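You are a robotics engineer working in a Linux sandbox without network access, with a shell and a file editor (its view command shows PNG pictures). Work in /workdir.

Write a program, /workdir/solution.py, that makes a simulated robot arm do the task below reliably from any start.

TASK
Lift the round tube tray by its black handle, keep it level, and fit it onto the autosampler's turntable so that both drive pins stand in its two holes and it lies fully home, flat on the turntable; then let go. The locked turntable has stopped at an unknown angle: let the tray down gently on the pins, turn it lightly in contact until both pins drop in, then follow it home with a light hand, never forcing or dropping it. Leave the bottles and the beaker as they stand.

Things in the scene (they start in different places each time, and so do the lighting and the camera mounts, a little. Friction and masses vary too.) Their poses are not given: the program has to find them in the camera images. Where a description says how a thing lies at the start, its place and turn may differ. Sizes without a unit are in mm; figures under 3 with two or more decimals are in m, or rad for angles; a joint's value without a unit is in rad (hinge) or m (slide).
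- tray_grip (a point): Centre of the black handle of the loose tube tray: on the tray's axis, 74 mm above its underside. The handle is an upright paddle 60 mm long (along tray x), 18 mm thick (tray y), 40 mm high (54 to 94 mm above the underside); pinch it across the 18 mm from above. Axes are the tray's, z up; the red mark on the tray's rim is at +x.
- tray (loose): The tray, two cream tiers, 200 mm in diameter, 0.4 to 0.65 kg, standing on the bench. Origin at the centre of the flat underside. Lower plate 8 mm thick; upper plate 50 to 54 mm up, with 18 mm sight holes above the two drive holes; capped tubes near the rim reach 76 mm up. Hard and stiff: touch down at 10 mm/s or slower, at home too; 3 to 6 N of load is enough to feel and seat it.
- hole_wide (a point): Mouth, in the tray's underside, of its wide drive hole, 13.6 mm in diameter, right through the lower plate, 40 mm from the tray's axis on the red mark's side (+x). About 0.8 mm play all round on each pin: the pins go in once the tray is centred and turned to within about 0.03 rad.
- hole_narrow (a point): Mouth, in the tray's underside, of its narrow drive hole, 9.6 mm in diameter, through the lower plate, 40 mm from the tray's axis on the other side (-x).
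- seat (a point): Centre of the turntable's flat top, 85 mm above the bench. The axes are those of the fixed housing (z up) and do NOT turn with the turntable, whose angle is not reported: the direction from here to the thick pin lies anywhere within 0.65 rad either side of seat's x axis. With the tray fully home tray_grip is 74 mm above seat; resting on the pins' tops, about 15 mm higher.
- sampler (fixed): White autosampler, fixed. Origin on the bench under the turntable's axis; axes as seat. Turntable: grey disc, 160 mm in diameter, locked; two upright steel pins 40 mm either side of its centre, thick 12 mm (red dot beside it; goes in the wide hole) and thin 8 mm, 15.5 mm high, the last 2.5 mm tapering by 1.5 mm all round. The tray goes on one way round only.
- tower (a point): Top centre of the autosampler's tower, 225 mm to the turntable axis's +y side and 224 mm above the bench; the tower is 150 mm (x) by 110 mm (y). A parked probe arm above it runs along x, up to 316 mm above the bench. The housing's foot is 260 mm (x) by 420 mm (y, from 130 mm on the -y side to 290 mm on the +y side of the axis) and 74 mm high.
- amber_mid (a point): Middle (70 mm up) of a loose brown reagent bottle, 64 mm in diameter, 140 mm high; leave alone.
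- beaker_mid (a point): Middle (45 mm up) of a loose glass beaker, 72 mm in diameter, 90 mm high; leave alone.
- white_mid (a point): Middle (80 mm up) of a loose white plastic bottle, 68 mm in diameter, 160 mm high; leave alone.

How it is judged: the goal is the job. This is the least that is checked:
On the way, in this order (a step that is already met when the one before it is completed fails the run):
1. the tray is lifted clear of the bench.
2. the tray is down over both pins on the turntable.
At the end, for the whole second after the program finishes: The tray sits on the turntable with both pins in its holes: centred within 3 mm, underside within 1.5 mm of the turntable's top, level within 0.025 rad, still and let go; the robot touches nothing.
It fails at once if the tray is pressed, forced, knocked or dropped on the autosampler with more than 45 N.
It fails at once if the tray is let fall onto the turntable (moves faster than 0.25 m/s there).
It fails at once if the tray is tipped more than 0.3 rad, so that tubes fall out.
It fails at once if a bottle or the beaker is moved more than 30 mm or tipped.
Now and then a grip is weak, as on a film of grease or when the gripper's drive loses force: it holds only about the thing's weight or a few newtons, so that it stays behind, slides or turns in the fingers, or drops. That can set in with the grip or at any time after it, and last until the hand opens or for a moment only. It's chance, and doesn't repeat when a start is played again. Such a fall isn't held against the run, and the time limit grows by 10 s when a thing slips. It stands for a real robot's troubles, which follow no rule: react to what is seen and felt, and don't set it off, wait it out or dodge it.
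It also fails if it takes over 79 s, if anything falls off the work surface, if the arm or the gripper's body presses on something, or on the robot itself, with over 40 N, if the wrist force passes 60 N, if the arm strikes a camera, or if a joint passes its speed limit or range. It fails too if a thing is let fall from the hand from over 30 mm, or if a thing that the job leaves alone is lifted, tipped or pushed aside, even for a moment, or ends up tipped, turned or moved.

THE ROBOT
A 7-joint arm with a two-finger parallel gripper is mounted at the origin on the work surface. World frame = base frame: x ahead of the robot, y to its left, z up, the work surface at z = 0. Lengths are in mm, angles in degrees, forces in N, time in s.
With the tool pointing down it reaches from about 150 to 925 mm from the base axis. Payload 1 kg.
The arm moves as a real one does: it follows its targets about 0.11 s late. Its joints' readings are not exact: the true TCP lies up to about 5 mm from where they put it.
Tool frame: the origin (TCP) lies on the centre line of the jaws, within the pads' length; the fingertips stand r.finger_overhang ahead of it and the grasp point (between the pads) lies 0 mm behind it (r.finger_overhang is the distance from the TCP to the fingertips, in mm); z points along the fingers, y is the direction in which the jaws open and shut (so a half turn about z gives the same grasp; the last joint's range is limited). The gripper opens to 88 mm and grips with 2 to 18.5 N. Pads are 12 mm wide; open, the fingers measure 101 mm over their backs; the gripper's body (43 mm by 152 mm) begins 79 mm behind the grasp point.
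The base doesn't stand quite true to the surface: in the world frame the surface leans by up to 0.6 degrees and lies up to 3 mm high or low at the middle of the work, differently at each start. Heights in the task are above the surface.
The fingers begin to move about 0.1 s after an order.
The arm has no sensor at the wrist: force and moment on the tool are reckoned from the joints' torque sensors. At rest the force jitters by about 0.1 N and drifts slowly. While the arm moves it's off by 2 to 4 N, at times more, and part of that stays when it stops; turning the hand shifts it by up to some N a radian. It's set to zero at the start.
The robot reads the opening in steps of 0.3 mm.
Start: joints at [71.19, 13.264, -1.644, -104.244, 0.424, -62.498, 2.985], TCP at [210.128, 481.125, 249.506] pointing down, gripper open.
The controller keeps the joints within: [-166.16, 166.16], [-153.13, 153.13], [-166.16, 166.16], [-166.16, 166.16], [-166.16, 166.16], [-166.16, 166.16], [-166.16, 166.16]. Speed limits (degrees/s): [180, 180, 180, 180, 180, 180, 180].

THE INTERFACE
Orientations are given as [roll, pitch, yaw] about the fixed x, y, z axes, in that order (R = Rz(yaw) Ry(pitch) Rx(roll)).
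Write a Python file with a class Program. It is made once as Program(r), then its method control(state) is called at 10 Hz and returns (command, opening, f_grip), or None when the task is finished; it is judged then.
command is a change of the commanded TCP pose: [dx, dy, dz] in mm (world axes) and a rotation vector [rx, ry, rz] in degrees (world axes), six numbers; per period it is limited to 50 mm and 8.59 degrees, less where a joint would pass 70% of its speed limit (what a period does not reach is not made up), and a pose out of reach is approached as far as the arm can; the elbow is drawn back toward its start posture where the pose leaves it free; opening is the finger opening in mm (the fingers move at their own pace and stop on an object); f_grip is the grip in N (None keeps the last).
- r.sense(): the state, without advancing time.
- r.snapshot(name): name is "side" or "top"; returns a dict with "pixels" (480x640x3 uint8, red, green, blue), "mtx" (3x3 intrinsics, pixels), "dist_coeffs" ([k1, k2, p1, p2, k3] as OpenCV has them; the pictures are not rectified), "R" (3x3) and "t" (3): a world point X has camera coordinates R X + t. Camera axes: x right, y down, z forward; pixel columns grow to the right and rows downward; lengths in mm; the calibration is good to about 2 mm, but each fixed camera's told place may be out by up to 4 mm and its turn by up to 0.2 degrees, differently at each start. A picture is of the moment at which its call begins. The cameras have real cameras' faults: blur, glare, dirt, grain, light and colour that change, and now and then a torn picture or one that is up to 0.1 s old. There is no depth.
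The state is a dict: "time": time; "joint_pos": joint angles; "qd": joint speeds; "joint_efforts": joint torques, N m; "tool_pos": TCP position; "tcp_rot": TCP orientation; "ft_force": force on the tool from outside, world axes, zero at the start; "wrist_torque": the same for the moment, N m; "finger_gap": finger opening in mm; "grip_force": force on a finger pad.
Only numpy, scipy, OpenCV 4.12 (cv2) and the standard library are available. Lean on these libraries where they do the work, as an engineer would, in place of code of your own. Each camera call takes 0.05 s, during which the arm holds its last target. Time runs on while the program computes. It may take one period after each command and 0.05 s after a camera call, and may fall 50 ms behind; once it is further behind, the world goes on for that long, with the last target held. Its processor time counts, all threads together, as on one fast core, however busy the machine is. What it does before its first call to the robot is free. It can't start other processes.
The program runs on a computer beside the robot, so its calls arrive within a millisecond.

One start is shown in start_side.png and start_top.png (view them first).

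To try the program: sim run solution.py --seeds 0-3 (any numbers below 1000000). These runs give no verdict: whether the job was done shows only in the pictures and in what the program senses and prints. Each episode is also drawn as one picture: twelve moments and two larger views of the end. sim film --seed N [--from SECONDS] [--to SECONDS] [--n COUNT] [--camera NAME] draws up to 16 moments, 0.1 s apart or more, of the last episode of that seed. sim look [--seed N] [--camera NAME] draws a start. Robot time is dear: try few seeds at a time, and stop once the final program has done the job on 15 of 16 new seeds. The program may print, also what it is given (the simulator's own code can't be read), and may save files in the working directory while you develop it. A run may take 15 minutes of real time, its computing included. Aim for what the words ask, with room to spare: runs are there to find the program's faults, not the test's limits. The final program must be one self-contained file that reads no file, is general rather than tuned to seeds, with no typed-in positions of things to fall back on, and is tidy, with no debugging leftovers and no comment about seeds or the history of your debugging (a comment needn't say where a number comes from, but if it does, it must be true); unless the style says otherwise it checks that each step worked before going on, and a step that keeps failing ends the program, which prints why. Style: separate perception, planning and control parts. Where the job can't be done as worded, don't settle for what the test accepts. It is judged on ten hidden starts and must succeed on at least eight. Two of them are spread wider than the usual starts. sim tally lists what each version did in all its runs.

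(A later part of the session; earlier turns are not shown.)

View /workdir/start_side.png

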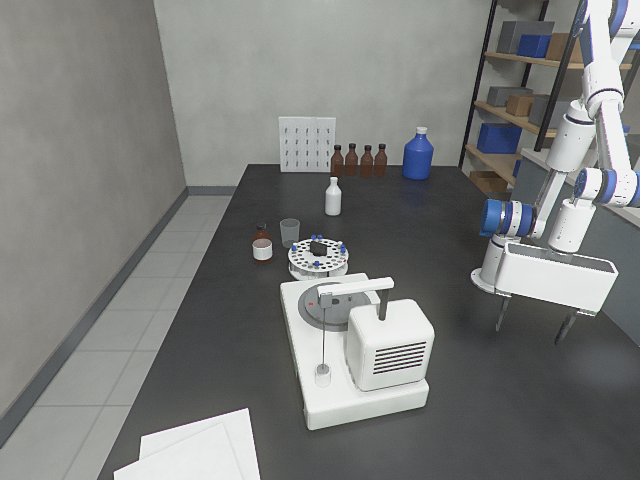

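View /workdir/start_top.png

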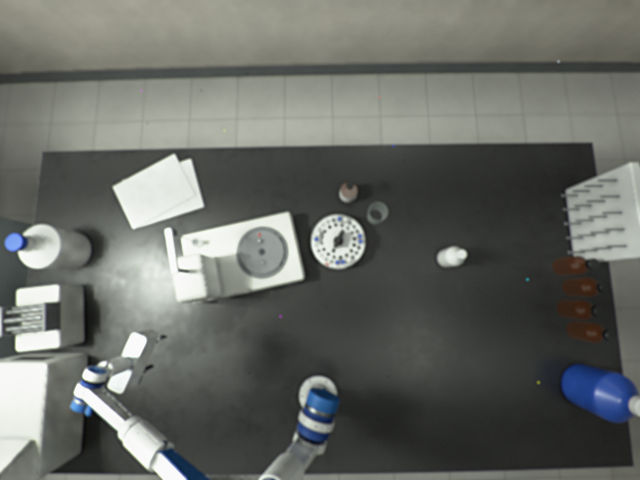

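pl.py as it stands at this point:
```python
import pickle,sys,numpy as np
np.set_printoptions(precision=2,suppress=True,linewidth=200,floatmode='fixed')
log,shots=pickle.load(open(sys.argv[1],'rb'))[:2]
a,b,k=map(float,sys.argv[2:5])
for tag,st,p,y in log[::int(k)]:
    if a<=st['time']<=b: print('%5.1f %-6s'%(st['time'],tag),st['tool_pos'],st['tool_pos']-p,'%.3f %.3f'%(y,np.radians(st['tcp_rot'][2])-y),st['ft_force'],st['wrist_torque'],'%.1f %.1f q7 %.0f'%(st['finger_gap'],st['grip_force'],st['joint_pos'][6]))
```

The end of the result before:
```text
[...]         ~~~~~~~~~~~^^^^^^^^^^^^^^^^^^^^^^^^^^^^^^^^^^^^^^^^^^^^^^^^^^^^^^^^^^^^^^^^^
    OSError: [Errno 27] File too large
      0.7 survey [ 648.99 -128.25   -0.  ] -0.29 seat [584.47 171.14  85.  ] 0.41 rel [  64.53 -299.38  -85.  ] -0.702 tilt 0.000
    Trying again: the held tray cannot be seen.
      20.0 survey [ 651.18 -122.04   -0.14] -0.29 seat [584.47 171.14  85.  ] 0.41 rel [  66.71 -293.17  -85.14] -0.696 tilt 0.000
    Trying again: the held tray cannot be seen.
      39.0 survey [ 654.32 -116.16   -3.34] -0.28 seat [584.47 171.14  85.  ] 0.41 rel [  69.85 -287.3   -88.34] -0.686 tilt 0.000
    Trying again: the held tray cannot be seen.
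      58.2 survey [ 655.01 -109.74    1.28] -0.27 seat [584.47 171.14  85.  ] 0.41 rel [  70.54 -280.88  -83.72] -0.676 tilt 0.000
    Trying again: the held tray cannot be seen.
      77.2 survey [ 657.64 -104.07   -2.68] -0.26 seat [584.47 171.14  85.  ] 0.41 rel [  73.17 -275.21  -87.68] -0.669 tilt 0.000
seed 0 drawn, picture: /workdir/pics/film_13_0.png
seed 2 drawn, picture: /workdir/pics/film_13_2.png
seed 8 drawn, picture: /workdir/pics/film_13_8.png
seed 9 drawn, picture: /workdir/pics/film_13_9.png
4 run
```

```bash
cd /workdir; ls -la data/r_*; python3 pl.py data/r_13648.pkl 15 52 3 | cut -c1-190; python3 pl.py data/r_13643.pkl 16 31 2
```

```text
-rw-r--r-- 1 agent agent 64072439 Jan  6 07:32 data/r_13641.pkl
-rw-r--r-- 1 agent agent 47214983 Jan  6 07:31 data/r_13643.pkl
-rw-r--r-- 1 agent agent 52872378 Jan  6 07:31 data/r_13648.pkl
-rw-r--r-- 1 agent agent 67108864 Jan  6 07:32 data/r_13650.pkl
 15.5 fit/move [531.97 237.66 182.90] [0.06 0.10 0.25] 0.538 0.041 [-0.90  4.96 -5.97] [-0.00 -0.13 -0.41] 17.9 18.5 q7 -3
 15.8 fit/move [531.99 237.23 183.16] [ 0.10 -0.04  0.36] 0.465 0.006 [-1.11  5.30 -4.68] [ 0.01 -0.03 -0.46] 17.9 18.5 q7 2
 16.1 fit/touch_down [531.99 237.31 183.10] [0.09 0.04 0.73] 0.465 -0.000 [-0.77  4.90 -5.42] [-0.01 -0.09 -0.44] 17.9 18.5 q7 2
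 16.4 fit/touch_down [531.99 237.25 182.35] [ 0.09 -0.02  0.57] 0.465 -0.000 [-1.29  4.92 -5.27] [-0.00 -0.07 -0.41] 17.9 18.5 q7 2
 16.7 fit/touch_down [531.99 237.28 181.67] [0.09 0.01 0.59] 0.465 0.000 [-0.77  5.39 -5.06] [-0.01 -0.06 -0.44] 17.9 18.5 q7 2
 17.0 fit/touch_down [531.99 237.28 181.02] [0.09 0.01 0.59] 0.465 0.000 [-1.39  5.07 -4.99] [ 0.00 -0.05 -0.41] 17.9 18.5 q7 2
 17.3 fit/touch_down [531.99 237.27 180.34] [0.09 0.00 0.57] 0.465 0.000 [-1.17  5.26 -4.78] [ 0.00 -0.08 -0.45] 17.9 18.5 q7 2
 17.6 fit/touch_down [531.97 237.27 179.68] [0.07 0.00 0.58] 0.465 0.000 [-1.35  5.41 -5.35] [ 0.00 -0.07 -0.44] 17.9 18.5 q7 1
 17.9 fit/touch_down [531.99 237.27 179.01] [0.09 0.00 0.57] 0.465 0.000 [-1.54  4.96 -5.33] [ 0.01 -0.09 -0.42] 17.9 18.5 q7 1
 18.2 fit/touch_down [531.99 237.27 178.35] [ 0.09 -0.00  0.59] 0.465 0.000 [-1.22  5.23 -5.62] [-0.01 -0.11 -0.46] 17.9 18.5 q7 1
 18.5 fit/touch_down [532.00 237.30 177.68] [0.10 0.02 0.57] 0.465 0.000 [-0.93  5.32 -5.81] [-0.01 -0.11 -0.45] 17.9 18.5 q7 1
 18.8 fit/touch_down [532.01 237.31 177.04] [0.11 0.04 0.59] 0.465 0.000 [-1.16  5.43 -5.98] [-0.01 -0.11 -0.46] 17.9 18.5 q7 1
 19.1 fit/touch_down [532.04 237.30 176.44] [0.15 0.03 0.61] 0.465 0.000 [-1.33  5.02 -5.57] [-0.01 -0.12 -0.43] 17.9 18.5 q7 1
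 19.4 fit/touch_down [532.12 237.34 175.92] [0.22 0.06 0.65] 0.465 0.000 [-1.49  5.13 -4.92] [-0.01 -0.08 -0.44] 17.9 18.5 q7 1
 19.7 fit/touch_down [532.22 237.41 175.79] [0.32 0.14 0.78] 0.465 0.000 [-1.55  5.86 -3.80] [-0.00 -0.08 -0.47] 17.9 18.5 q7 1
 20.0 fit/touch_down [532.35 237.50 175.70] [0.45 0.23 0.78] 0.465 0.000 [-1.74  6.14 -3.24] [ 0.01 -0.11 -0.46] 17.9 18.5 q7 1
 20.3 fit/touch_down [532.29 237.38 175.50] [0.39 0.11 0.75] 0.465 0.000 [-1.49  5.63 -2.49] [ 0.04 -0.14 -0.45] 17.9 18.5 q7 1
 20.6 fit/touch_down [532.28 237.41 175.49] [0.39 0.13 0.80] 0.465 0.000 [-1.66  5.74 -1.54] [ 0.02 -0.10 -0.45] 17.9 18.5 q7 1
 20.9 fit/touch_down [532.29 237.40 175.46] [0.39 0.13 0.79] 0.465 0.000 [-1.71  5.92 -0.29] [ 0.03 -0.09 -0.44] 17.9 18.5 q7 1
 21.6 fit/turn_on_pins [531.90 237.20 175.49] [ 0.01 -0.07  0.68] 0.465 0.000 [-1.18  5.36 -2.40] [ 0.03 -0.25 -0.40] 17.9 18.5 q7 1
 21.9 fit/turn_on_pins [531.91 237.16 175.49] [ 0.01 -0.11  0.72] 0.465 -0.000 [-2.09  4.84 -2.36] [-0.02 -0.11 -0.37] 17.9 18.5 q7 1
 22.2 fit/turn_on_pins [531.89 237.19 175.47] [-0.01 -0.08  0.34] 0.465 0.000 [-2.17  4.86 -1.05] [-0.02 -0.12 -0.37] 17.9 18.5 q7 1
 22.5 fit/turn_on_pins [531.93 237.18 175.46] [ 0.03 -0.09  0.34] 0.465 -0.000 [-2.68  4.87 -0.63] [-0.07 -0.04 -0.40] 17.9 18.5 q7 1
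 22.8 fit/turn_on_pins [531.95 237.22 175.47] [ 0.06 -0.03  0.29] 0.477 -0.006 [-2.68  4.56 -0.44] [-0.02 -0.04 -0.39] 17.9 18.5 q7 0
 23.1 fit/turn_on_pins [532.05 237.31 175.45] [0.18 0.09 0.16] 0.495 -0.006 [-3.28  5.21  0.98] [-0.01  0.09 -0.45] 17.9 18.5 q7 -1
 23.4 fit/turn_on_pins [532.19 237.48 175.35] [ 0.34  0.29 -0.05] 0.513 -0.006 [-3.16  5.19  0.91] [ 0.05  0.05 -0.44] 17.9 18.5 q7 -2
 23.7 fit/turn_on_pins [532.10 237.57 175.16] [0.25 0.39 0.36] 0.519 0.000 [-2.64  5.08 -1.65] [ 0.12 -0.04 -0.33] 17.9 18.5 q7 -2
 24.0 fit/turn_on_pins [532.18 237.65 175.08] [0.33 0.47 0.42] 0.519 0.001 [-2.41  5.16 -0.98] [ 0.14 -0.05 -0.32] 17.9 18.5 q7 -2
 24.3 fit/turn_on_pins [531.99 237.47 175.07] [0.14 0.29 0.43] 0.519 0.001 [-2.90  5.56 -1.06] [ 0.23 -0.06 -0.32] 17.9 18.5 q7 -2
 24.6 fit/turn_on_pins [531.89 237.38 175.12] [0.04 0.20 0.45] 0.519 0.000 [-2.37  5.45 -1.26] [ 0.25 -0.02 -0.31] 17.9 18.5 q7 -2
 24.9 fit/turn_on_pins [531.81 237.30 175.14] [-0.04  0.12  0.47] 0.519 0.000 [-2.25  5.33 -1.44] [ 0.27 -0.03 -0.29] 17.9 18.5 q7 -3
 25.2 fit/turn_on_pins [531.76 237.26 175.17] [-0.09  0.08  0.55] 0.519 0.000 [-2.46  5.51 -1.35] [ 0.31 -0.02 -0.32] 17.9 18.5 q7 -3
 25.5 fit/turn_on_pins [531.72 237.18 175.18] [-0.13  0.00  0.52] 0.519 0.000 [-2.36  5.82 -1.63] [ 0.34 -0.02 -0.34] 17.9 18.5 q7 -3
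 25.8 fit/turn_on_pins [531.72 237.17 175.15] [-0.13 -0.01  0.51] 0.519 0.000 [-2.32  5.72 -0.52] [ 0.38 -0.03 -0.32] 17.9 18.5 q7 -3
 26.1 fit/turn_on_pins [531.63 237.11 175.09] [-0.21 -0.05  0.22] 0.531 -0.005 [-3.12  5.47 -0.44] [ 0.34  0.08 -0.32] 17.9 18.5 q7 -3
 26.4 fit/turn_on_pins [531.69 236.85 175.06] [-0.15 -0.30  0.42] 0.537 -0.001 [-2.12  5.42 -0.71] [ 0.28  0.14 -0.35] 17.9 18.5 q7 -4
 26.7 fit/turn_on_pins [531.74 236.84 174.99] [-0.09 -0.31  0.35] 0.537 0.000 [-2.02  5.56  0.04] [ 0.29  0.15 -0.34] 17.9 18.5 q7 -4
 27.0 fit/turn_on_pins [531.88 236.87 174.88] [ 0.06 -0.26  0.30] 0.549 -0.002 [-2.73  5.15 -1.06] [ 0.21  0.16 -0.35] 17.9 18.5 q7 -4
 27.3 fit/turn_on_pins [531.99 236.91 174.86] [ 0.17 -0.22  0.41] 0.549 -0.000 [-2.54  5.38 -0.79] [ 0.19  0.16 -0.36] 17.9 18.5 q7 -4
 27.6 fit/turn_on_pins [532.04 236.95 174.76] [ 0.23 -0.16  0.27] 0.561 -0.006 [-2.04  4.99 -1.05] [ 0.17  0.14 -0.37] 17.9 18.5 q7 -5
 27.9 fit/turn_on_pins [532.07 236.92 174.73] [ 0.26 -0.19  0.54] 0.561 -0.000 [-2.30  4.46 -1.19] [ 0.10  0.18 -0.34] 17.9 18.5 q7 -5
 28.2 fit/turn_on_pins [532.12 237.04 174.68] [ 0.30 -0.07  0.41] 0.561 0.000 [-2.29  4.42 -0.95] [ 0.07  0.14 -0.35] 17.9 18.5 q7 -5
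 28.5 fit/turn_on_pins [532.06 237.18 174.62] [0.25 0.07 0.46] 0.561 0.000 [-2.04  4.15 -0.63] [ 0.02  0.08 -0.34] 17.9 18.5 q7 -5
 28.8 fit/turn_on_pins [531.99 237.23 174.60] [0.18 0.13 0.37] 0.567 -0.001 [-2.30  4.47 -1.12] [ 0.10  0.07 -0.33] 17.9 18.5 q7 -5
 29.1 fit/turn_on_pins [531.98 237.22 174.60] [0.18 0.13 0.46] 0.567 0.000 [-2.49  4.28 -1.33] [ 0.09  0.08 -0.33] 17.9 18.5 q7 -5
 29.4 fit/turn_on_pins [531.94 237.23 174.61] [0.13 0.13 0.44] 0.567 0.000 [-2.37  4.32 -1.30] [ 0.09  0.02 -0.33] 17.9 18.5 q7 -5
 30.1 fit    [531.75 237.10 174.62] [-0.05  0.00  0.06] 0.567 0.000 [-2.24  4.43 -0.77] [ 0.16 -0.06 -0.29] 17.9 18.5 q7 -5
 30.4 fit/turn_on_pins [531.74 237.07 174.64] [-0.07 -0.03  0.38] 0.567 0.000 [-2.24  4.34 -0.92] [ 0.18 -0.06 -0.30] 17.9 18.5 q7 -5
 30.7 fit/turn_on_pins [531.72 237.06 174.66] [-0.09 -0.04  0.37] 0.567 0.000 [-2.21  4.25 -0.83] [ 0.16 -0.04 -0.29] 17.9 18.5 q7 -5
 31.0 fit/turn_on_pins [531.75 237.06 174.66] [-0.05 -0.03  0.44] 0.567 0.000 [-2.35  4.02 -1.25] [ 0.14 -0.03 -0.29] 17.9 18.5 q7 -5
 31.3 fit/turn_on_pins [531.75 237.06 174.65] [-0.05 -0.04  0.45] 0.567 0.000 [-2.40  4.12 -1.38] [ 0.15 -0.02 -0.28] 17.9 18.5 q7 -5
 31.6 fit/turn_on_pins [531.86 237.09 174.60] [ 0.05 -0.00  0.42] 0.567 0.000 [-2.61  4.08 -0.82] [ 0.13  0.06 -0.27] 17.9 18.5 q7 -5
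 31.9 fit/turn_on_pins [531.88 237.09 174.61] [ 0.07 -0.01  0.35] 0.567 0.000 [-2.54  3.99 -0.63] [ 0.13  0.07 -0.27] 17.9 18.5 q7 -5
 32.2 fit/turn_on_pins [531.87 237.09 174.60] [ 0.07 -0.00  0.42] 0.567 0.000 [-2.70  3.90 -0.81] [ 0.13  0.08 -0.28] 17.9 18.5 q7 -5
 32.5 fit/turn_on_pins [531.86 237.10 174.61] [0.06 0.01 0.46] 0.567 0.000 [-2.63  4.15 -0.95] [ 0.13  0.07 -0.27] 17.9 18.5 q7 -5
 32.8 fit/turn_on_pins [531.92 237.13 174.55] [0.12 0.03 0.34] 0.567 0.000 [-2.60  3.80 -0.65] [ 0.13  0.11 -0.26] 17.9 18.5 q7 -5
 33.1 fit/turn_on_pins [531.92 237.10 174.55] [0.11 0.00 0.30] 0.567 0.000 [-2.77  3.85 -0.61] [ 0.12  0.10 -0.25] 17.9 18.5 q7 -5
 33.4 fit/turn_on_pins [531.92 237.12 174.54] [0.11 0.09 0.37] 0.573 -0.001 [-3.00  3.87 -0.97] [ 0.14  0.10 -0.28] 17.9 18.5 q7 -6
 33.7 fit/turn_on_pins [531.94 237.11 174.53] [0.14 0.07 0.45] 0.573 -0.000 [-3.15  3.64 -1.46] [ 0.12  0.11 -0.25] 17.9 18.5 q7 -6
 34.0 fit/turn_on_pins [531.96 237.10 174.54] [0.15 0.06 0.49] 0.573 -0.000 [-3.15  3.52 -1.53] [ 0.13  0.13 -0.24] 17.9 18.5 q7 -6
 34.3 fit/turn_on_pins [531.98 237.10 174.50] [0.18 0.06 0.49] 0.573 0.000 [-3.15  3.38 -1.35] [ 0.10  0.16 -0.24] 17.9 18.5 q7 -6
 34.6 fit/turn_on_pins [531.99 237.12 174.53] [0.19 0.09 0.54] 0.573 0.000 [-3.26  3.35 -1.50] [ 0.10  0.16 -0.25] 17.9 18.5 q7 -6
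 34.9 fit/turn_on_pins [531.99 237.09 174.51] [0.19 0.05 0.55] 0.573 0.000 [-3.17  3.31 -1.42] [ 0.09  0.14 -0.25] 17.9 18.5 q7 -6
 35.2 fit/turn_on_pins [532.00 237.12 174.48] [0.20 0.08 0.44] 0.573 0.000 [-2.96  3.50 -1.15] [ 0.09  0.14 -0.27] 17.9 18.5 q7 -6
 35.5 fit/turn_on_pins [531.98 237.16 174.49] [0.18 0.12 0.41] 0.573 0.000 [-2.92  3.34 -0.92] [ 0.08  0.13 -0.26] 17.9 18.5 q7 -6
 35.8 fit/turn_on_pins [531.98 237.15 174.48] [0.17 0.11 0.40] 0.573 0.000 [-2.84  3.16 -1.27] [ 0.04  0.10 -0.24] 17.9 18.5 q7 -6
 36.1 fit/turn_on_pins [532.00 237.19 174.41] [0.20 0.15 0.35] 0.573 0.000 [-2.86  3.67 -0.67] [ 0.06  0.08 -0.27] 17.9 18.5 q7 -6
 36.4 fit/turn_on_pins [532.02 237.22 174.41] [0.21 0.24 0.29] 0.579 -0.004 [-2.67  3.73 -1.12] [ 0.09  0.04 -0.27] 17.9 18.5 q7 -6
 36.7 fit/turn_on_pins [531.95 237.11 174.32] [0.14 0.13 0.48] 0.579 0.000 [-2.63  3.29 -1.74] [ 0.08 -0.07 -0.20] 17.9 18.5 q7 -6
 37.0 fit/turn_on_pins [531.94 237.09 174.32] [0.13 0.12 0.50] 0.579 0.000 [-2.35  3.22 -1.30] [ 0.11 -0.09 -0.18] 17.9 18.5 q7 -6
 37.3 fit/turn_on_pins [531.96 237.01 174.29] [0.15 0.03 0.43] 0.579 0.000 [-2.17  3.06 -1.32] [ 0.15 -0.08 -0.19] 17.9 18.5 q7 -6
 37.6 fit/turn_on_pins [531.96 237.02 174.23] [0.16 0.04 0.39] 0.579 0.000 [-2.21  2.88 -0.93] [ 0.14 -0.09 -0.17] 17.9 18.5 q7 -6
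 37.9 fit/turn_on_pins [531.96 237.02 174.24] [0.16 0.04 0.40] 0.579 0.000 [-2.39  2.90 -0.83] [ 0.13 -0.08 -0.17] 17.9 18.5 q7 -6
 38.2 fit/hold_height [531.98 237.01 174.24] [0.17 0.03 0.01] 0.579 0.000 [-2.52  3.11 -0.92] [ 0.16 -0.08 -0.18] 17.9 18.5 q7 -6
 38.9 fit/turn_on_pins [531.60 236.17 173.62] [-0.20 -0.81  0.72] 0.579 -0.001 [-2.21  3.18 -2.71] [-0.07 -0.12 -0.24] 17.9 18.5 q7 -6
 39.2 fit/turn_on_pins [531.98 236.37 173.17] [ 0.17 -0.61  0.58] 0.579 -0.001 [-2.26  3.32 -2.89] [-0.11 -0.09 -0.25] 17.9 18.5 q7 -6
 39.5 fit/turn_on_pins [532.17 236.55 172.62] [ 0.37 -0.43  0.67] 0.579 -0.000 [-2.67  2.80 -3.44] [-0.21 -0.14 -0.20] 17.9 18.5 q7 -6
 39.8 fit/turn_on_pins [532.26 236.72 172.24] [ 0.46 -0.26  0.70] 0.579 -0.000 [-2.93  2.38 -3.70] [-0.33 -0.15 -0.19] 17.9 18.5 q7 -6
 40.1 fit/follow_home/sink [532.17 236.75 171.71] [ 0.34 -0.16  0.61] 0.579 -0.000 [-1.81  1.85 -3.83] [-0.37 -0.22 -0.19] 17.9 18.5 q7 -6
 40.4 fit/follow_home/sink [532.08 236.76 171.17] [0.23 0.06 0.62] 0.579 -0.000 [-1.62  1.76 -3.82] [-0.37 -0.29 -0.19] 17.9 18.5 q7 -6
 40.7 fit/follow_home/sink [531.99 236.74 170.58] [0.13 0.22 0.59] 0.579 0.000 [-1.14  1.87 -4.12] [-0.36 -0.33 -0.23] 17.9 18.5 q7 -6
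 41.0 fit/follow_home/sink [531.90 236.74 169.99] [0.02 0.38 0.61] 0.579 0.001 [-0.89  2.13 -3.90] [-0.34 -0.34 -0.23] 17.9 18.5 q7 -6
 41.3 fit/follow_home/sink [531.87 236.73 169.38] [-0.04  0.45  0.62] 0.579 0.001 [-1.13  2.25 -4.06] [-0.36 -0.38 -0.24] 17.9 18.5 q7 -6
 41.6 fit/follow_home/sink [531.86 236.70 168.71] [-0.06  0.46  0.56] 0.579 0.001 [-1.25  2.43 -4.86] [-0.36 -0.46 -0.25] 17.9 18.5 q7 -6
 41.9 fit/follow_home/sink [531.86 236.63 168.05] [-0.05  0.38  0.58] 0.579 0.001 [-1.61  2.82 -4.89] [-0.33 -0.44 -0.27] 17.9 18.5 q7 -6
 42.2 fit/follow_home/sink [531.87 236.57 167.35] [-0.03  0.36  0.56] 0.579 0.000 [-1.97  2.90 -4.16] [-0.26 -0.36 -0.25] 17.9 18.5 q7 -6
 42.5 fit/follow_home/sink [531.87 236.49 166.70] [-0.02  0.34  0.59] 0.579 0.000 [-1.75  2.56 -4.53] [-0.17 -0.34 -0.19] 17.9 18.5 q7 -6
 42.8 fit/follow_home/sink [531.88 236.46 166.04] [-0.02  0.37  0.58] 0.579 0.000 [-1.56  3.46 -4.12] [-0.12 -0.29 -0.23] 17.9 18.5 q7 -6
 43.1 fit/follow_home/sink [531.83 236.36 165.33] [-0.07  0.27  0.55] 0.579 0.000 [-1.67  3.12 -4.36] [-0.05 -0.28 -0.19] 17.9 18.5 q7 -6
 43.4 fit/follow_home/sink [531.82 236.34 164.61] [-0.08  0.31  0.58] 0.579 0.000 [-1.37  3.25 -4.34] [-0.03 -0.23 -0.19] 17.9 18.5 q7 -6
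 43.7 fit/follow_home/sink [531.81 236.21 163.81] [-0.09  0.21  0.52] 0.579 0.000 [-1.68  3.77 -4.40] [ 0.04 -0.18 -0.24] 17.9 18.5 q7 -6
 44.0 fit/follow_home/sink [531.83 236.19 163.07] [-0.07  0.21  0.56] 0.579 0.000 [-1.77  3.62 -3.93] [ 0.06 -0.10 -0.21] 17.9 18.5 q7 -6
 44.3 fit/follow_home/sink [531.87 236.06 162.36] [-0.03  0.09  0.58] 0.579 0.000 [-1.86  4.89 -3.91] [ 0.12 -0.06 -0.29] 17.9 18.5 q7 -6
 44.6 fit/follow_home/sink [531.88 236.09 161.63] [-0.02  0.12  0.57] 0.579 0.000 [-1.90  4.74 -4.52] [ 0.11 -0.07 -0.30] 17.9 18.5 q7 -6
 44.9 fit/follow_home/sink [531.89 236.08 160.90] [-0.00  0.11  0.55] 0.579 0.000 [-2.06  4.68 -3.84] [ 0.13  0.00 -0.28] 17.9 18.5 q7 -6
 45.2 fit/follow_home/sink [532.03 236.15 160.42] [0.14 0.19 0.74] 0.579 0.000 [-2.78  4.47 -2.62] [ 0.12  0.09 -0.24] 17.9 18.5 q7 -6
 45.5 fit/follow_home/sink [532.05 236.21 160.34] [0.15 0.24 0.67] 0.579 0.000 [-2.72  4.65 -1.95] [ 0.15  0.10 -0.23] 17.9 18.5 q7 -6
 45.8 fit/follow_home/sink [532.06 236.21 160.33] [0.16 0.24 0.53] 0.579 0.000 [-3.13  4.80 -1.63] [ 0.15  0.12 -0.25] 17.9 18.5 q7 -6
 46.1 fit/follow_home/sink [532.06 236.21 160.32] [0.16 0.24 0.51] 0.579 0.000 [-3.23  5.43 -1.27] [ 0.23  0.16 -0.24] 17.9 18.5 q7 -6
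 46.4 fit/follow_home/sink [532.07 236.24 160.33] [0.17 0.27 0.50] 0.579 0.000 [-3.26  5.38 -1.12] [ 0.24  0.15 -0.24] 17.9 18.5 q7 -6
 46.7 fit/follow_home/sink [532.08 236.23 160.31] [0.18 0.24 0.35] 0.579 0.000 [-3.73  5.87 -0.74] [ 0.27  0.17 -0.25] 17.9 18.5 q7 -6
 47.0 fit/follow_home/sink [532.07 236.24 160.31] [0.17 0.25 0.38] 0.579 0.000 [-3.09  6.18 -0.87] [ 0.32  0.06 -0.25] 17.9 18.5 q7 -6
 47.3 fit/follow_home/sink [532.05 236.22 160.31] [0.15 0.24 0.45] 0.579 0.000 [-2.93  6.13 -1.07] [ 0.34  0.05 -0.26] 17.9 18.5 q7 -6
 47.6 fit/follow_home/sink [532.04 236.21 160.32] [0.14 0.22 0.41] 0.579 0.000 [-3.00  6.68 -1.04] [ 0.44  0.05 -0.24] 17.9 18.5 q7 -6
 47.9 fit/follow_home/sink [532.04 236.19 160.32] [0.13 0.20 0.42] 0.579 0.000 [-2.82  6.70 -0.92] [ 0.43  0.04 -0.23] 17.9 18.5 q7 -6
 48.2 fit/follow_home/sink [532.02 236.17 160.32] [0.12 0.18 0.38] 0.579 0.000 [-2.77  6.79 -1.33] [ 0.44  0.01 -0.26] 17.9 18.5 q7 -6
 48.5 fit/follow_home/sink [532.03 236.16 160.33] [0.13 0.18 0.51] 0.579 0.000 [-2.64  6.63 -1.11] [ 0.44  0.00 -0.25] 17.9 18.5 q7 -6
 48.8 fit/follow_home/sink [532.01 236.18 160.31] [0.10 0.19 0.38] 0.579 0.000 [-3.04  6.83 -1.11] [ 0.44  0.00 -0.25] 17.9 18.5 q7 -6
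 49.1 fit/follow_home/sink [532.03 236.15 160.32] [0.13 0.16 0.46] 0.579 0.000 [-2.93  6.66 -1.23] [ 0.44  0.01 -0.24] 17.9 18.5 q7 -6
 49.4 fit/follow_home/sink [532.02 236.16 160.31] [0.11 0.17 0.43] 0.579 0.000 [-3.02  6.81 -1.20] [ 0.44  0.01 -0.25] 17.9 18.5 q7 -6
 49.7 fit/follow_home/sink [532.03 236.17 160.33] [0.13 0.18 0.46] 0.579 0.000 [-2.74  6.79 -1.05] [ 0.45  0.01 -0.26] 17.9 18.5 q7 -6
 50.0 fit/follow_home/sink [532.01 236.15 160.30] [0.11 0.16 0.37] 0.579 0.000 [-2.99  6.73 -1.13] [ 0.44  0.02 -0.25] 17.9 18.5 q7 -6
 50.8 release/hold_height [531.85 236.02 160.37] [-0.05  0.03  0.02] 0.579 0.000 [-2.20  7.72 -0.94] [ 0.57 -0.10 -0.30] 17.9 10.0 q7 -6
 51.1 release/hold_height [531.62 235.66 160.36] [-0.29 -0.33  0.02] 0.579 -0.000 [-3.67  6.17 -0.87] [ 0.41  0.10 -0.30] 18.2 2.0 q7 -6
 51.4 release [532.58 233.17 160.64] [ 0.68 -2.81  0.28] 0.579 -0.003 [-3.04  4.44  0.08] [-0.00  0.00 -0.39] 29.6 0.0 q7 -6
 51.7 withdraw/release [533.07 232.50 160.85] [ 1.17 -3.48  0.49] 0.579 -0.004 [-2.62  4.76 -0.51] [ 0.01 -0.05 -0.41] 59.8 0.0 q7 -6
 52.0 withdraw [532.65 232.49 177.17] [  0.81  -3.45 -12.65] 0.579 -0.005 [-1.70  5.56 -1.03] [-0.01 -0.09 -0.49] 60.1 0.0 q7 -6
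 16.1 fit/touch_down [528.58 164.75 184.53] [ 0.29 -0.78  0.87] 0.072 -0.001 [-2.66 -0.54 -4.04] [-0.07 -0.13 -0.20] 17.9 18.5 q7 17
 16.3 fit/touch_down [528.43 166.03 184.34] [0.14 0.49 0.69] 0.072 0.001 [-1.63 -0.78 -4.69] [ 0.03 -0.08 -0.12] 17.9 18.5 q7 17
 16.5 fit/touch_down [528.42 165.70 184.37] [0.13 0.17 0.83] 0.072 0.000 [-1.16 -0.90 -4.69] [ 0.03 -0.08 -0.09] 17.9 18.5 q7 17
 16.7 fit/touch_down [528.27 165.56 183.74] [-0.02  0.02  0.48] 0.072 0.000 [-1.24 -0.94 -4.90] [ 0.03 -0.08 -0.11] 17.9 18.5 q7 17
 16.9 fit/touch_down [528.44 165.58 183.06] [0.15 0.04 0.47] 0.072 0.000 [-1.60 -1.63 -4.80] [ 0.03 -0.10 -0.13] 17.9 18.5 q7 17
 17.1 fit/touch_down [528.37 165.52 182.29] [ 0.08 -0.02  0.35] 0.072 0.000 [-1.54 -1.26 -5.19] [ 0.07 -0.10 -0.12] 17.9 18.5 q7 17
 17.3 fit/touch_down [528.38 165.47 181.51] [ 0.08 -0.07  0.38] 0.072 -0.000 [-1.97 -1.43 -5.56] [ 0.09 -0.11 -0.15] 17.9 18.5 q7 17
 17.5 fit/touch_down [528.36 165.48 180.72] [ 0.07 -0.06  0.40] 0.072 -0.000 [-1.61 -1.70 -5.85] [ 0.16 -0.09 -0.13] 17.9 18.5 q7 16
 17.7 fit/touch_down [528.37 165.50 179.92] [ 0.07 -0.04  0.40] 0.072 -0.000 [-1.59 -1.75 -5.90] [ 0.13 -0.08 -0.12] 17.9 18.5 q7 16
 17.9 fit/touch_down [528.37 165.48 179.11] [ 0.07 -0.06  0.38] 0.072 0.000 [-1.92 -1.92 -5.78] [ 0.15 -0.11 -0.14] 17.9 18.5 q7 16
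 18.1 fit/touch_down [528.48 165.49 178.71] [ 0.19 -0.05  0.75] 0.072 -0.000 [-1.79 -1.86 -3.46] [ 0.11 -0.01 -0.12] 17.9 18.5 q7 16
 18.3 fit/hold_height [528.50 165.50 178.70] [ 0.21 -0.03  0.01] 0.072 -0.000 [-2.25 -1.77 -2.12] [ 0.04  0.13 -0.12] 17.9 18.5 q7 16
 18.9 fit/turn_on_pins [528.46 165.48 178.71] [ 0.18 -0.04  0.16] 0.066 0.005 [-1.70 -1.28 -2.86] [ 0.10 -0.08 -0.10] 17.9 18.5 q7 16
 19.1 fit/turn_on_pins [528.37 165.40 178.66] [ 0.13 -0.08 -0.04] 0.054 0.006 [-2.18 -0.94 -1.55] [ 0.11 -0.13 -0.14] 17.9 18.5 q7 17
 19.3 fit/turn_on_pins [528.20 165.36 178.66] [-0.01 -0.09  0.03] 0.042 0.006 [-1.63 -0.65 -1.62] [ 0.06 -0.09 -0.11] 17.9 18.5 q7 18
 19.5 fit/turn_on_pins [528.20 165.29 178.66] [ 0.01 -0.12 -0.03] 0.030 0.006 [-1.23 -0.83 -2.18] [ 0.09 -0.06 -0.06] 17.9 18.5 q7 18
 19.7 fit/turn_on_pins [528.20 165.25 178.65] [ 0.04 -0.12 -0.02] 0.018 0.006 [-2.21 -1.24 -1.94] [ 0.05 -0.09 -0.14] 17.9 18.5 q7 19
 19.9 fit/turn_on_pins [528.16 165.15 178.60] [ 0.04 -0.19 -0.00] 0.006 0.006 [-1.78 -1.07 -2.54] [ 0.06 -0.08 -0.10] 17.9 18.5 q7 20
 20.1 fit/turn_on_pins [528.18 164.98 178.50] [ 0.08 -0.32  0.17] -0.006 0.005 [-1.53 -1.49 -3.60] [ 0.07 -0.19 -0.16] 17.9 18.5 q7 20
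 20.3 fit/turn_on_pins [528.25 164.76 178.34] [ 0.17 -0.53  0.25] -0.012 0.004 [-2.01 -2.03 -2.92] [-0.00 -0.14 -0.15] 17.9 18.5 q7 21
 20.5 fit/turn_on_pins [528.15 164.76 178.21] [ 0.09 -0.48  0.16] -0.024 0.005 [-1.78 -2.35 -2.98] [-0.05 -0.02 -0.11] 17.9 18.5 q7 21
 20.7 fit/turn_on_pins [527.88 165.49 177.68] [-0.14  0.28 -0.11] -0.036 0.005 [-2.26 -1.89 -7.52] [ 0.21 -0.14 -0.15] 17.9 18.5 q7 22
 20.9 fit/turn_on_pins [528.25 165.63 176.92] [0.23 0.42 0.51] -0.036 -0.000 [-2.50 -2.94 -4.99] [ 0.05 -0.14 -0.22] 17.9 18.5 q7 22
 21.1 fit/turn_on_pins [528.35 165.55 176.68] [0.33 0.34 0.44] -0.036 -0.000 [-2.16 -1.62 -4.15] [ 0.09 -0.09 -0.25] 17.9 18.5 q7 22
 21.3 fit/turn_on_pins [528.37 165.50 176.62] [0.34 0.29 0.39] -0.036 -0.000 [-2.53 -1.36 -3.70] [ 0.17 -0.12 -0.28] 17.9 18.5 q7 22
 21.5 fit/turn_on_pins [528.45 165.39 176.52] [0.43 0.18 0.33] -0.036 -0.000 [-2.13 -1.01 -3.11] [ 0.25 -0.07 -0.28] 17.9 18.5 q7 22
 21.7 fit/turn_on_pins [528.33 165.37 176.35] [0.34 0.20 0.15] -0.048 0.006 [-1.37 -1.10 -3.83] [ 0.30 -0.21 -0.23] 17.9 18.5 q7 23
 21.9 fit/turn_on_pins [528.05 165.30 175.62] [0.05 0.13 0.24] -0.048 0.000 [-0.79 -1.57 -5.86] [ 0.44 -0.35 -0.25] 17.9 18.5 q7 23
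 22.1 fit/turn_on_pins [528.10 165.27 174.83] [0.11 0.10 0.34] -0.048 -0.000 [-0.36 -2.05 -5.55] [ 0.45 -0.35 -0.25] 17.9 18.6 q7 23
 22.3 fit/follow_home/sink [528.12 165.25 174.17] [0.13 0.08 0.33] -0.048 -0.000 [-0.14 -1.24 -4.89] [ 0.44 -0.34 -0.27] 17.9 18.6 q7 23
 22.5 fit/follow_home/sink [528.13 165.21 173.61] [0.13 0.04 0.36] -0.048 -0.000 [-0.75 -2.15 -5.08] [ 0.51 -0.34 -0.29] 17.9 18.6 q7 23
 22.7 fit/follow_home/sink [528.13 165.22 173.03] [0.14 0.04 0.41] -0.048 -0.000 [-0.55 -2.25 -4.73] [ 0.52 -0.35 -0.31] 17.9 18.6 q7 23
 22.9 fit/follow_home/sink [528.14 165.22 172.52] [0.15 0.05 0.36] -0.048 -0.000 [-0.67 -1.94 -4.48] [ 0.51 -0.35 -0.32] 17.9 18.6 q7 23
 23.1 fit/follow_home/sink [528.11 165.21 172.05] [0.12 0.04 0.24] -0.048 -0.000 [-0.70 -1.69 -4.12] [ 0.49 -0.37 -0.35] 17.9 18.6 q7 23
 23.3 fit/follow_home/sink [528.11 165.20 171.65] [0.12 0.02 0.19] -0.048 -0.000 [-0.81 -1.66 -3.67] [ 0.47 -0.38 -0.37] 17.9 18.6 q7 23
 23.5 fit/follow_home/sink [528.11 165.20 171.34] [0.12 0.02 0.21] -0.048 0.000 [-1.46 -1.86 -3.23] [ 0.48 -0.37 -0.41] 17.9 18.6 q7 23
 23.7 fit/follow_home/sink [528.12 165.20 171.11] [0.13 0.03 0.24] -0.048 0.000 [-1.33 -1.70 -3.15] [ 0.50 -0.38 -0.42] 17.9 18.6 q7 23
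 23.9 fit/follow_home/sink [528.11 165.21 170.87] [0.12 0.03 0.18] -0.048 0.000 [-1.50 -1.72 -2.83] [ 0.45 -0.39 -0.42] 17.9 18.6 q7 23
 24.1 fit/follow_home/sink [528.12 165.20 170.73] [0.13 0.02 0.19] -0.048 0.000 [-1.21 -1.62 -2.95] [ 0.47 -0.38 -0.41] 17.9 18.6 q7 23
 24.3 fit/follow_home/sink [528.11 165.17 170.56] [0.12 0.00 0.15] -0.048 0.000 [-0.97 -1.25 -2.56] [ 0.46 -0.38 -0.39] 17.9 18.6 q7 23
 24.5 fit/follow_home/sink [528.12 165.17 170.45] [ 0.12 -0.00  0.19] -0.048 0.000 [-0.79 -1.53 -2.73] [ 0.49 -0.37 -0.38] 17.9 18.6 q7 23
 24.7 fit/follow_home/sink [528.09 165.16 170.29] [ 0.10 -0.01  0.12] -0.048 0.000 [-0.39 -1.45 -2.54] [ 0.50 -0.38 -0.39] 17.9 18.6 q7 23
 24.9 fit/follow_home/sink/hold_height [528.07 165.17 170.20] [ 0.08 -0.01 -0.07] -0.048 0.000 [-0.50 -1.74 -2.34] [ 0.50 -0.40 -0.36] 17.9 18.6 q7 23
 25.5 fit/follow_home/sink [528.08 165.15 170.19] [ 0.08 -0.02  0.30] -0.048 0.000 [-0.62 -1.57 -2.59] [ 0.54 -0.39 -0.37] 17.9 18.6 q7 23
 25.7 fit/follow_home/sink [528.10 165.11 170.04] [ 0.11 -0.06  0.18] -0.035 -0.007 [-0.94 -1.88 -1.84] [ 0.55 -0.33 -0.52] 17.9 18.8 q7 23
 25.9 fit/follow_home/sink [528.15 165.03 169.90] [ 0.16 -0.14  0.15] -0.035 -0.000 [-0.39 -1.66 -1.48] [ 0.52 -0.30 -0.51] 17.9 18.9 q7 22
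 26.1 fit/follow_home/sink [528.16 165.06 169.86] [ 0.16 -0.11  0.09] -0.048 0.008 [-0.24 -1.92 -2.28] [ 0.57 -0.30 -0.38] 17.9 18.7 q7 23
 26.3 fit/follow_home/sink [527.87 165.16 169.08] [-0.12 -0.01 -0.08] -0.061 0.008 [-0.23 -2.34 -4.74] [ 0.53 -0.45 -0.18] 17.9 18.5 q7 23
 26.5 fit/follow_home/sink [527.74 165.04 167.93] [-0.25 -0.14  0.18] -0.061 0.000 [-1.01 -2.68 -5.05] [ 0.53 -0.39 -0.19] 17.9 18.5 q7 24
 26.7 fit/follow_home/sink [527.82 165.12 167.02] [-0.17 -0.05  0.39] -0.048 -0.007 [-1.92 -3.60 -4.68] [ 0.69 -0.37 -0.24] 17.9 18.5 q7 23
 26.9 fit/follow_home/sink [528.04 165.11 166.53] [ 0.04 -0.06  0.57] -0.035 -0.008 [-2.30 -4.16 -2.85] [ 0.58 -0.35 -0.48] 17.9 18.7 q7 23
 27.1 fit/follow_home/sink [528.18 165.06 166.39] [ 0.19 -0.09  0.32] -0.035 -0.001 [-2.50 -3.58 -2.52] [ 0.62 -0.31 -0.62] 17.9 18.9 q7 22
 27.3 fit/follow_home/sink [528.23 165.09 166.32] [ 0.24 -0.06  0.26] -0.048 0.007 [-2.60 -3.60 -2.69] [ 0.63 -0.31 -0.52] 17.9 18.7 q7 23
 27.5 fit/follow_home/sink [527.99 165.18 165.43] [0.00 0.03 0.10] -0.061 0.008 [-2.29 -4.53 -4.10] [ 0.57 -0.44 -0.27] 17.9 18.5 q7 23
 27.7 fit/follow_home/sink [527.82 165.02 164.37] [-0.16 -0.10  0.26] -0.061 0.000 [-1.67 -3.24 -3.81] [ 0.47 -0.35 -0.22] 17.9 18.5 q7 24
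 27.9 fit/follow_home/sink [527.91 165.08 163.68] [-0.07 -0.04  0.36] -0.048 -0.007 [-2.22 -3.15 -3.35] [ 0.54 -0.34 -0.26] 17.9 18.5 q7 23
 28.1 fit/follow_home/sink [528.20 165.05 163.53] [ 0.22 -0.07  0.47] -0.035 -0.008 [-1.27 -1.89 -2.70] [ 0.58 -0.25 -0.42] 17.9 18.7 q7 23
 28.3 fit/follow_home/sink [528.33 165.00 163.45] [ 0.34 -0.12  0.16] -0.035 -0.001 [-1.82 -2.22 -1.45] [ 0.55 -0.19 -0.54] 17.9 18.9 q7 22
 28.5 fit/follow_home/sink [528.34 165.00 163.43] [ 0.33 -0.11  0.14] -0.048 0.007 [-1.23 -2.02 -1.47] [ 0.59 -0.17 -0.41] 17.9 18.8 q7 23
 28.7 fit/follow_home/sink [528.22 164.99 163.45] [ 0.19 -0.12  0.21] -0.061 0.008 [-0.03 -3.37 -1.99] [ 0.51 -0.21 -0.05] 17.9 18.5 q7 23
 28.9 fit/follow_home/sink [527.97 164.85 163.35] [-0.06 -0.24 -0.05] -0.061 0.000 [-0.89 -3.38  0.06] [ 0.46 -0.01  0.04] 17.9 18.5 q7 24
 29.1 fit/follow_home/sink [527.99 164.87 163.36] [-0.05 -0.22 -0.14] -0.048 -0.008 [ 0.33 -3.60 -0.49] [ 0.52 -0.20 -0.10] 17.9 18.6 q7 23
 29.3 fit/follow_home/sink/hold_height [528.17 164.92 163.35] [ 0.12 -0.15  0.00] -0.041 -0.004 [ 0.15 -3.41 -0.98] [ 0.58 -0.33 -0.34] 17.9 18.7 q7 23
 29.8 release/hold_height [528.38 164.85 163.32] [ 0.32 -0.23  0.03] -0.041 0.002 [-0.15 -3.67  0.01] [ 0.35 -0.28 -0.17] 17.9 10.1 q7 22
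 30.0 release/hold_height [528.37 164.84 163.34] [ 0.31 -0.24  0.02] -0.041 0.003 [-0.26 -3.74  0.13] [ 0.33 -0.26 -0.13] 18.2 3.0 q7 22
 30.2 release/hold_height [528.36 164.83 163.32] [ 0.30 -0.25 -0.02] -0.041 0.002 [-0.26 -3.62  0.34] [ 0.27 -0.27 -0.11] 18.2 2.0 q7 23
 30.4 release [527.81 164.70 163.26] [-0.25 -0.37 -0.07] -0.041 0.001 [-1.74 -4.16  1.58] [ 0.04 -0.05 -0.09] 29.4 0.0 q7 23
 30.6 release [527.77 164.78 163.25] [-0.29 -0.30 -0.08] -0.041 0.001 [-1.63 -4.23  1.70] [ 0.07 -0.06 -0.09] 58.2 0.0 q7 23
 30.8 withdraw [527.59 164.76 163.72] [-0.46 -0.32 -3.92] -0.041 0.000 [-1.92 -3.89  1.27] [ 0.05 -0.09 -0.11] 60.1 0.0 q7 23
 31.0 withdraw [527.02 164.62 179.21] [ -1.04  -0.47 -13.58] -0.041 -0.000 [-2.27 -4.21  0.22] [ 0.14 -0.07 -0.11] 60.1 0.0 q7 23
```

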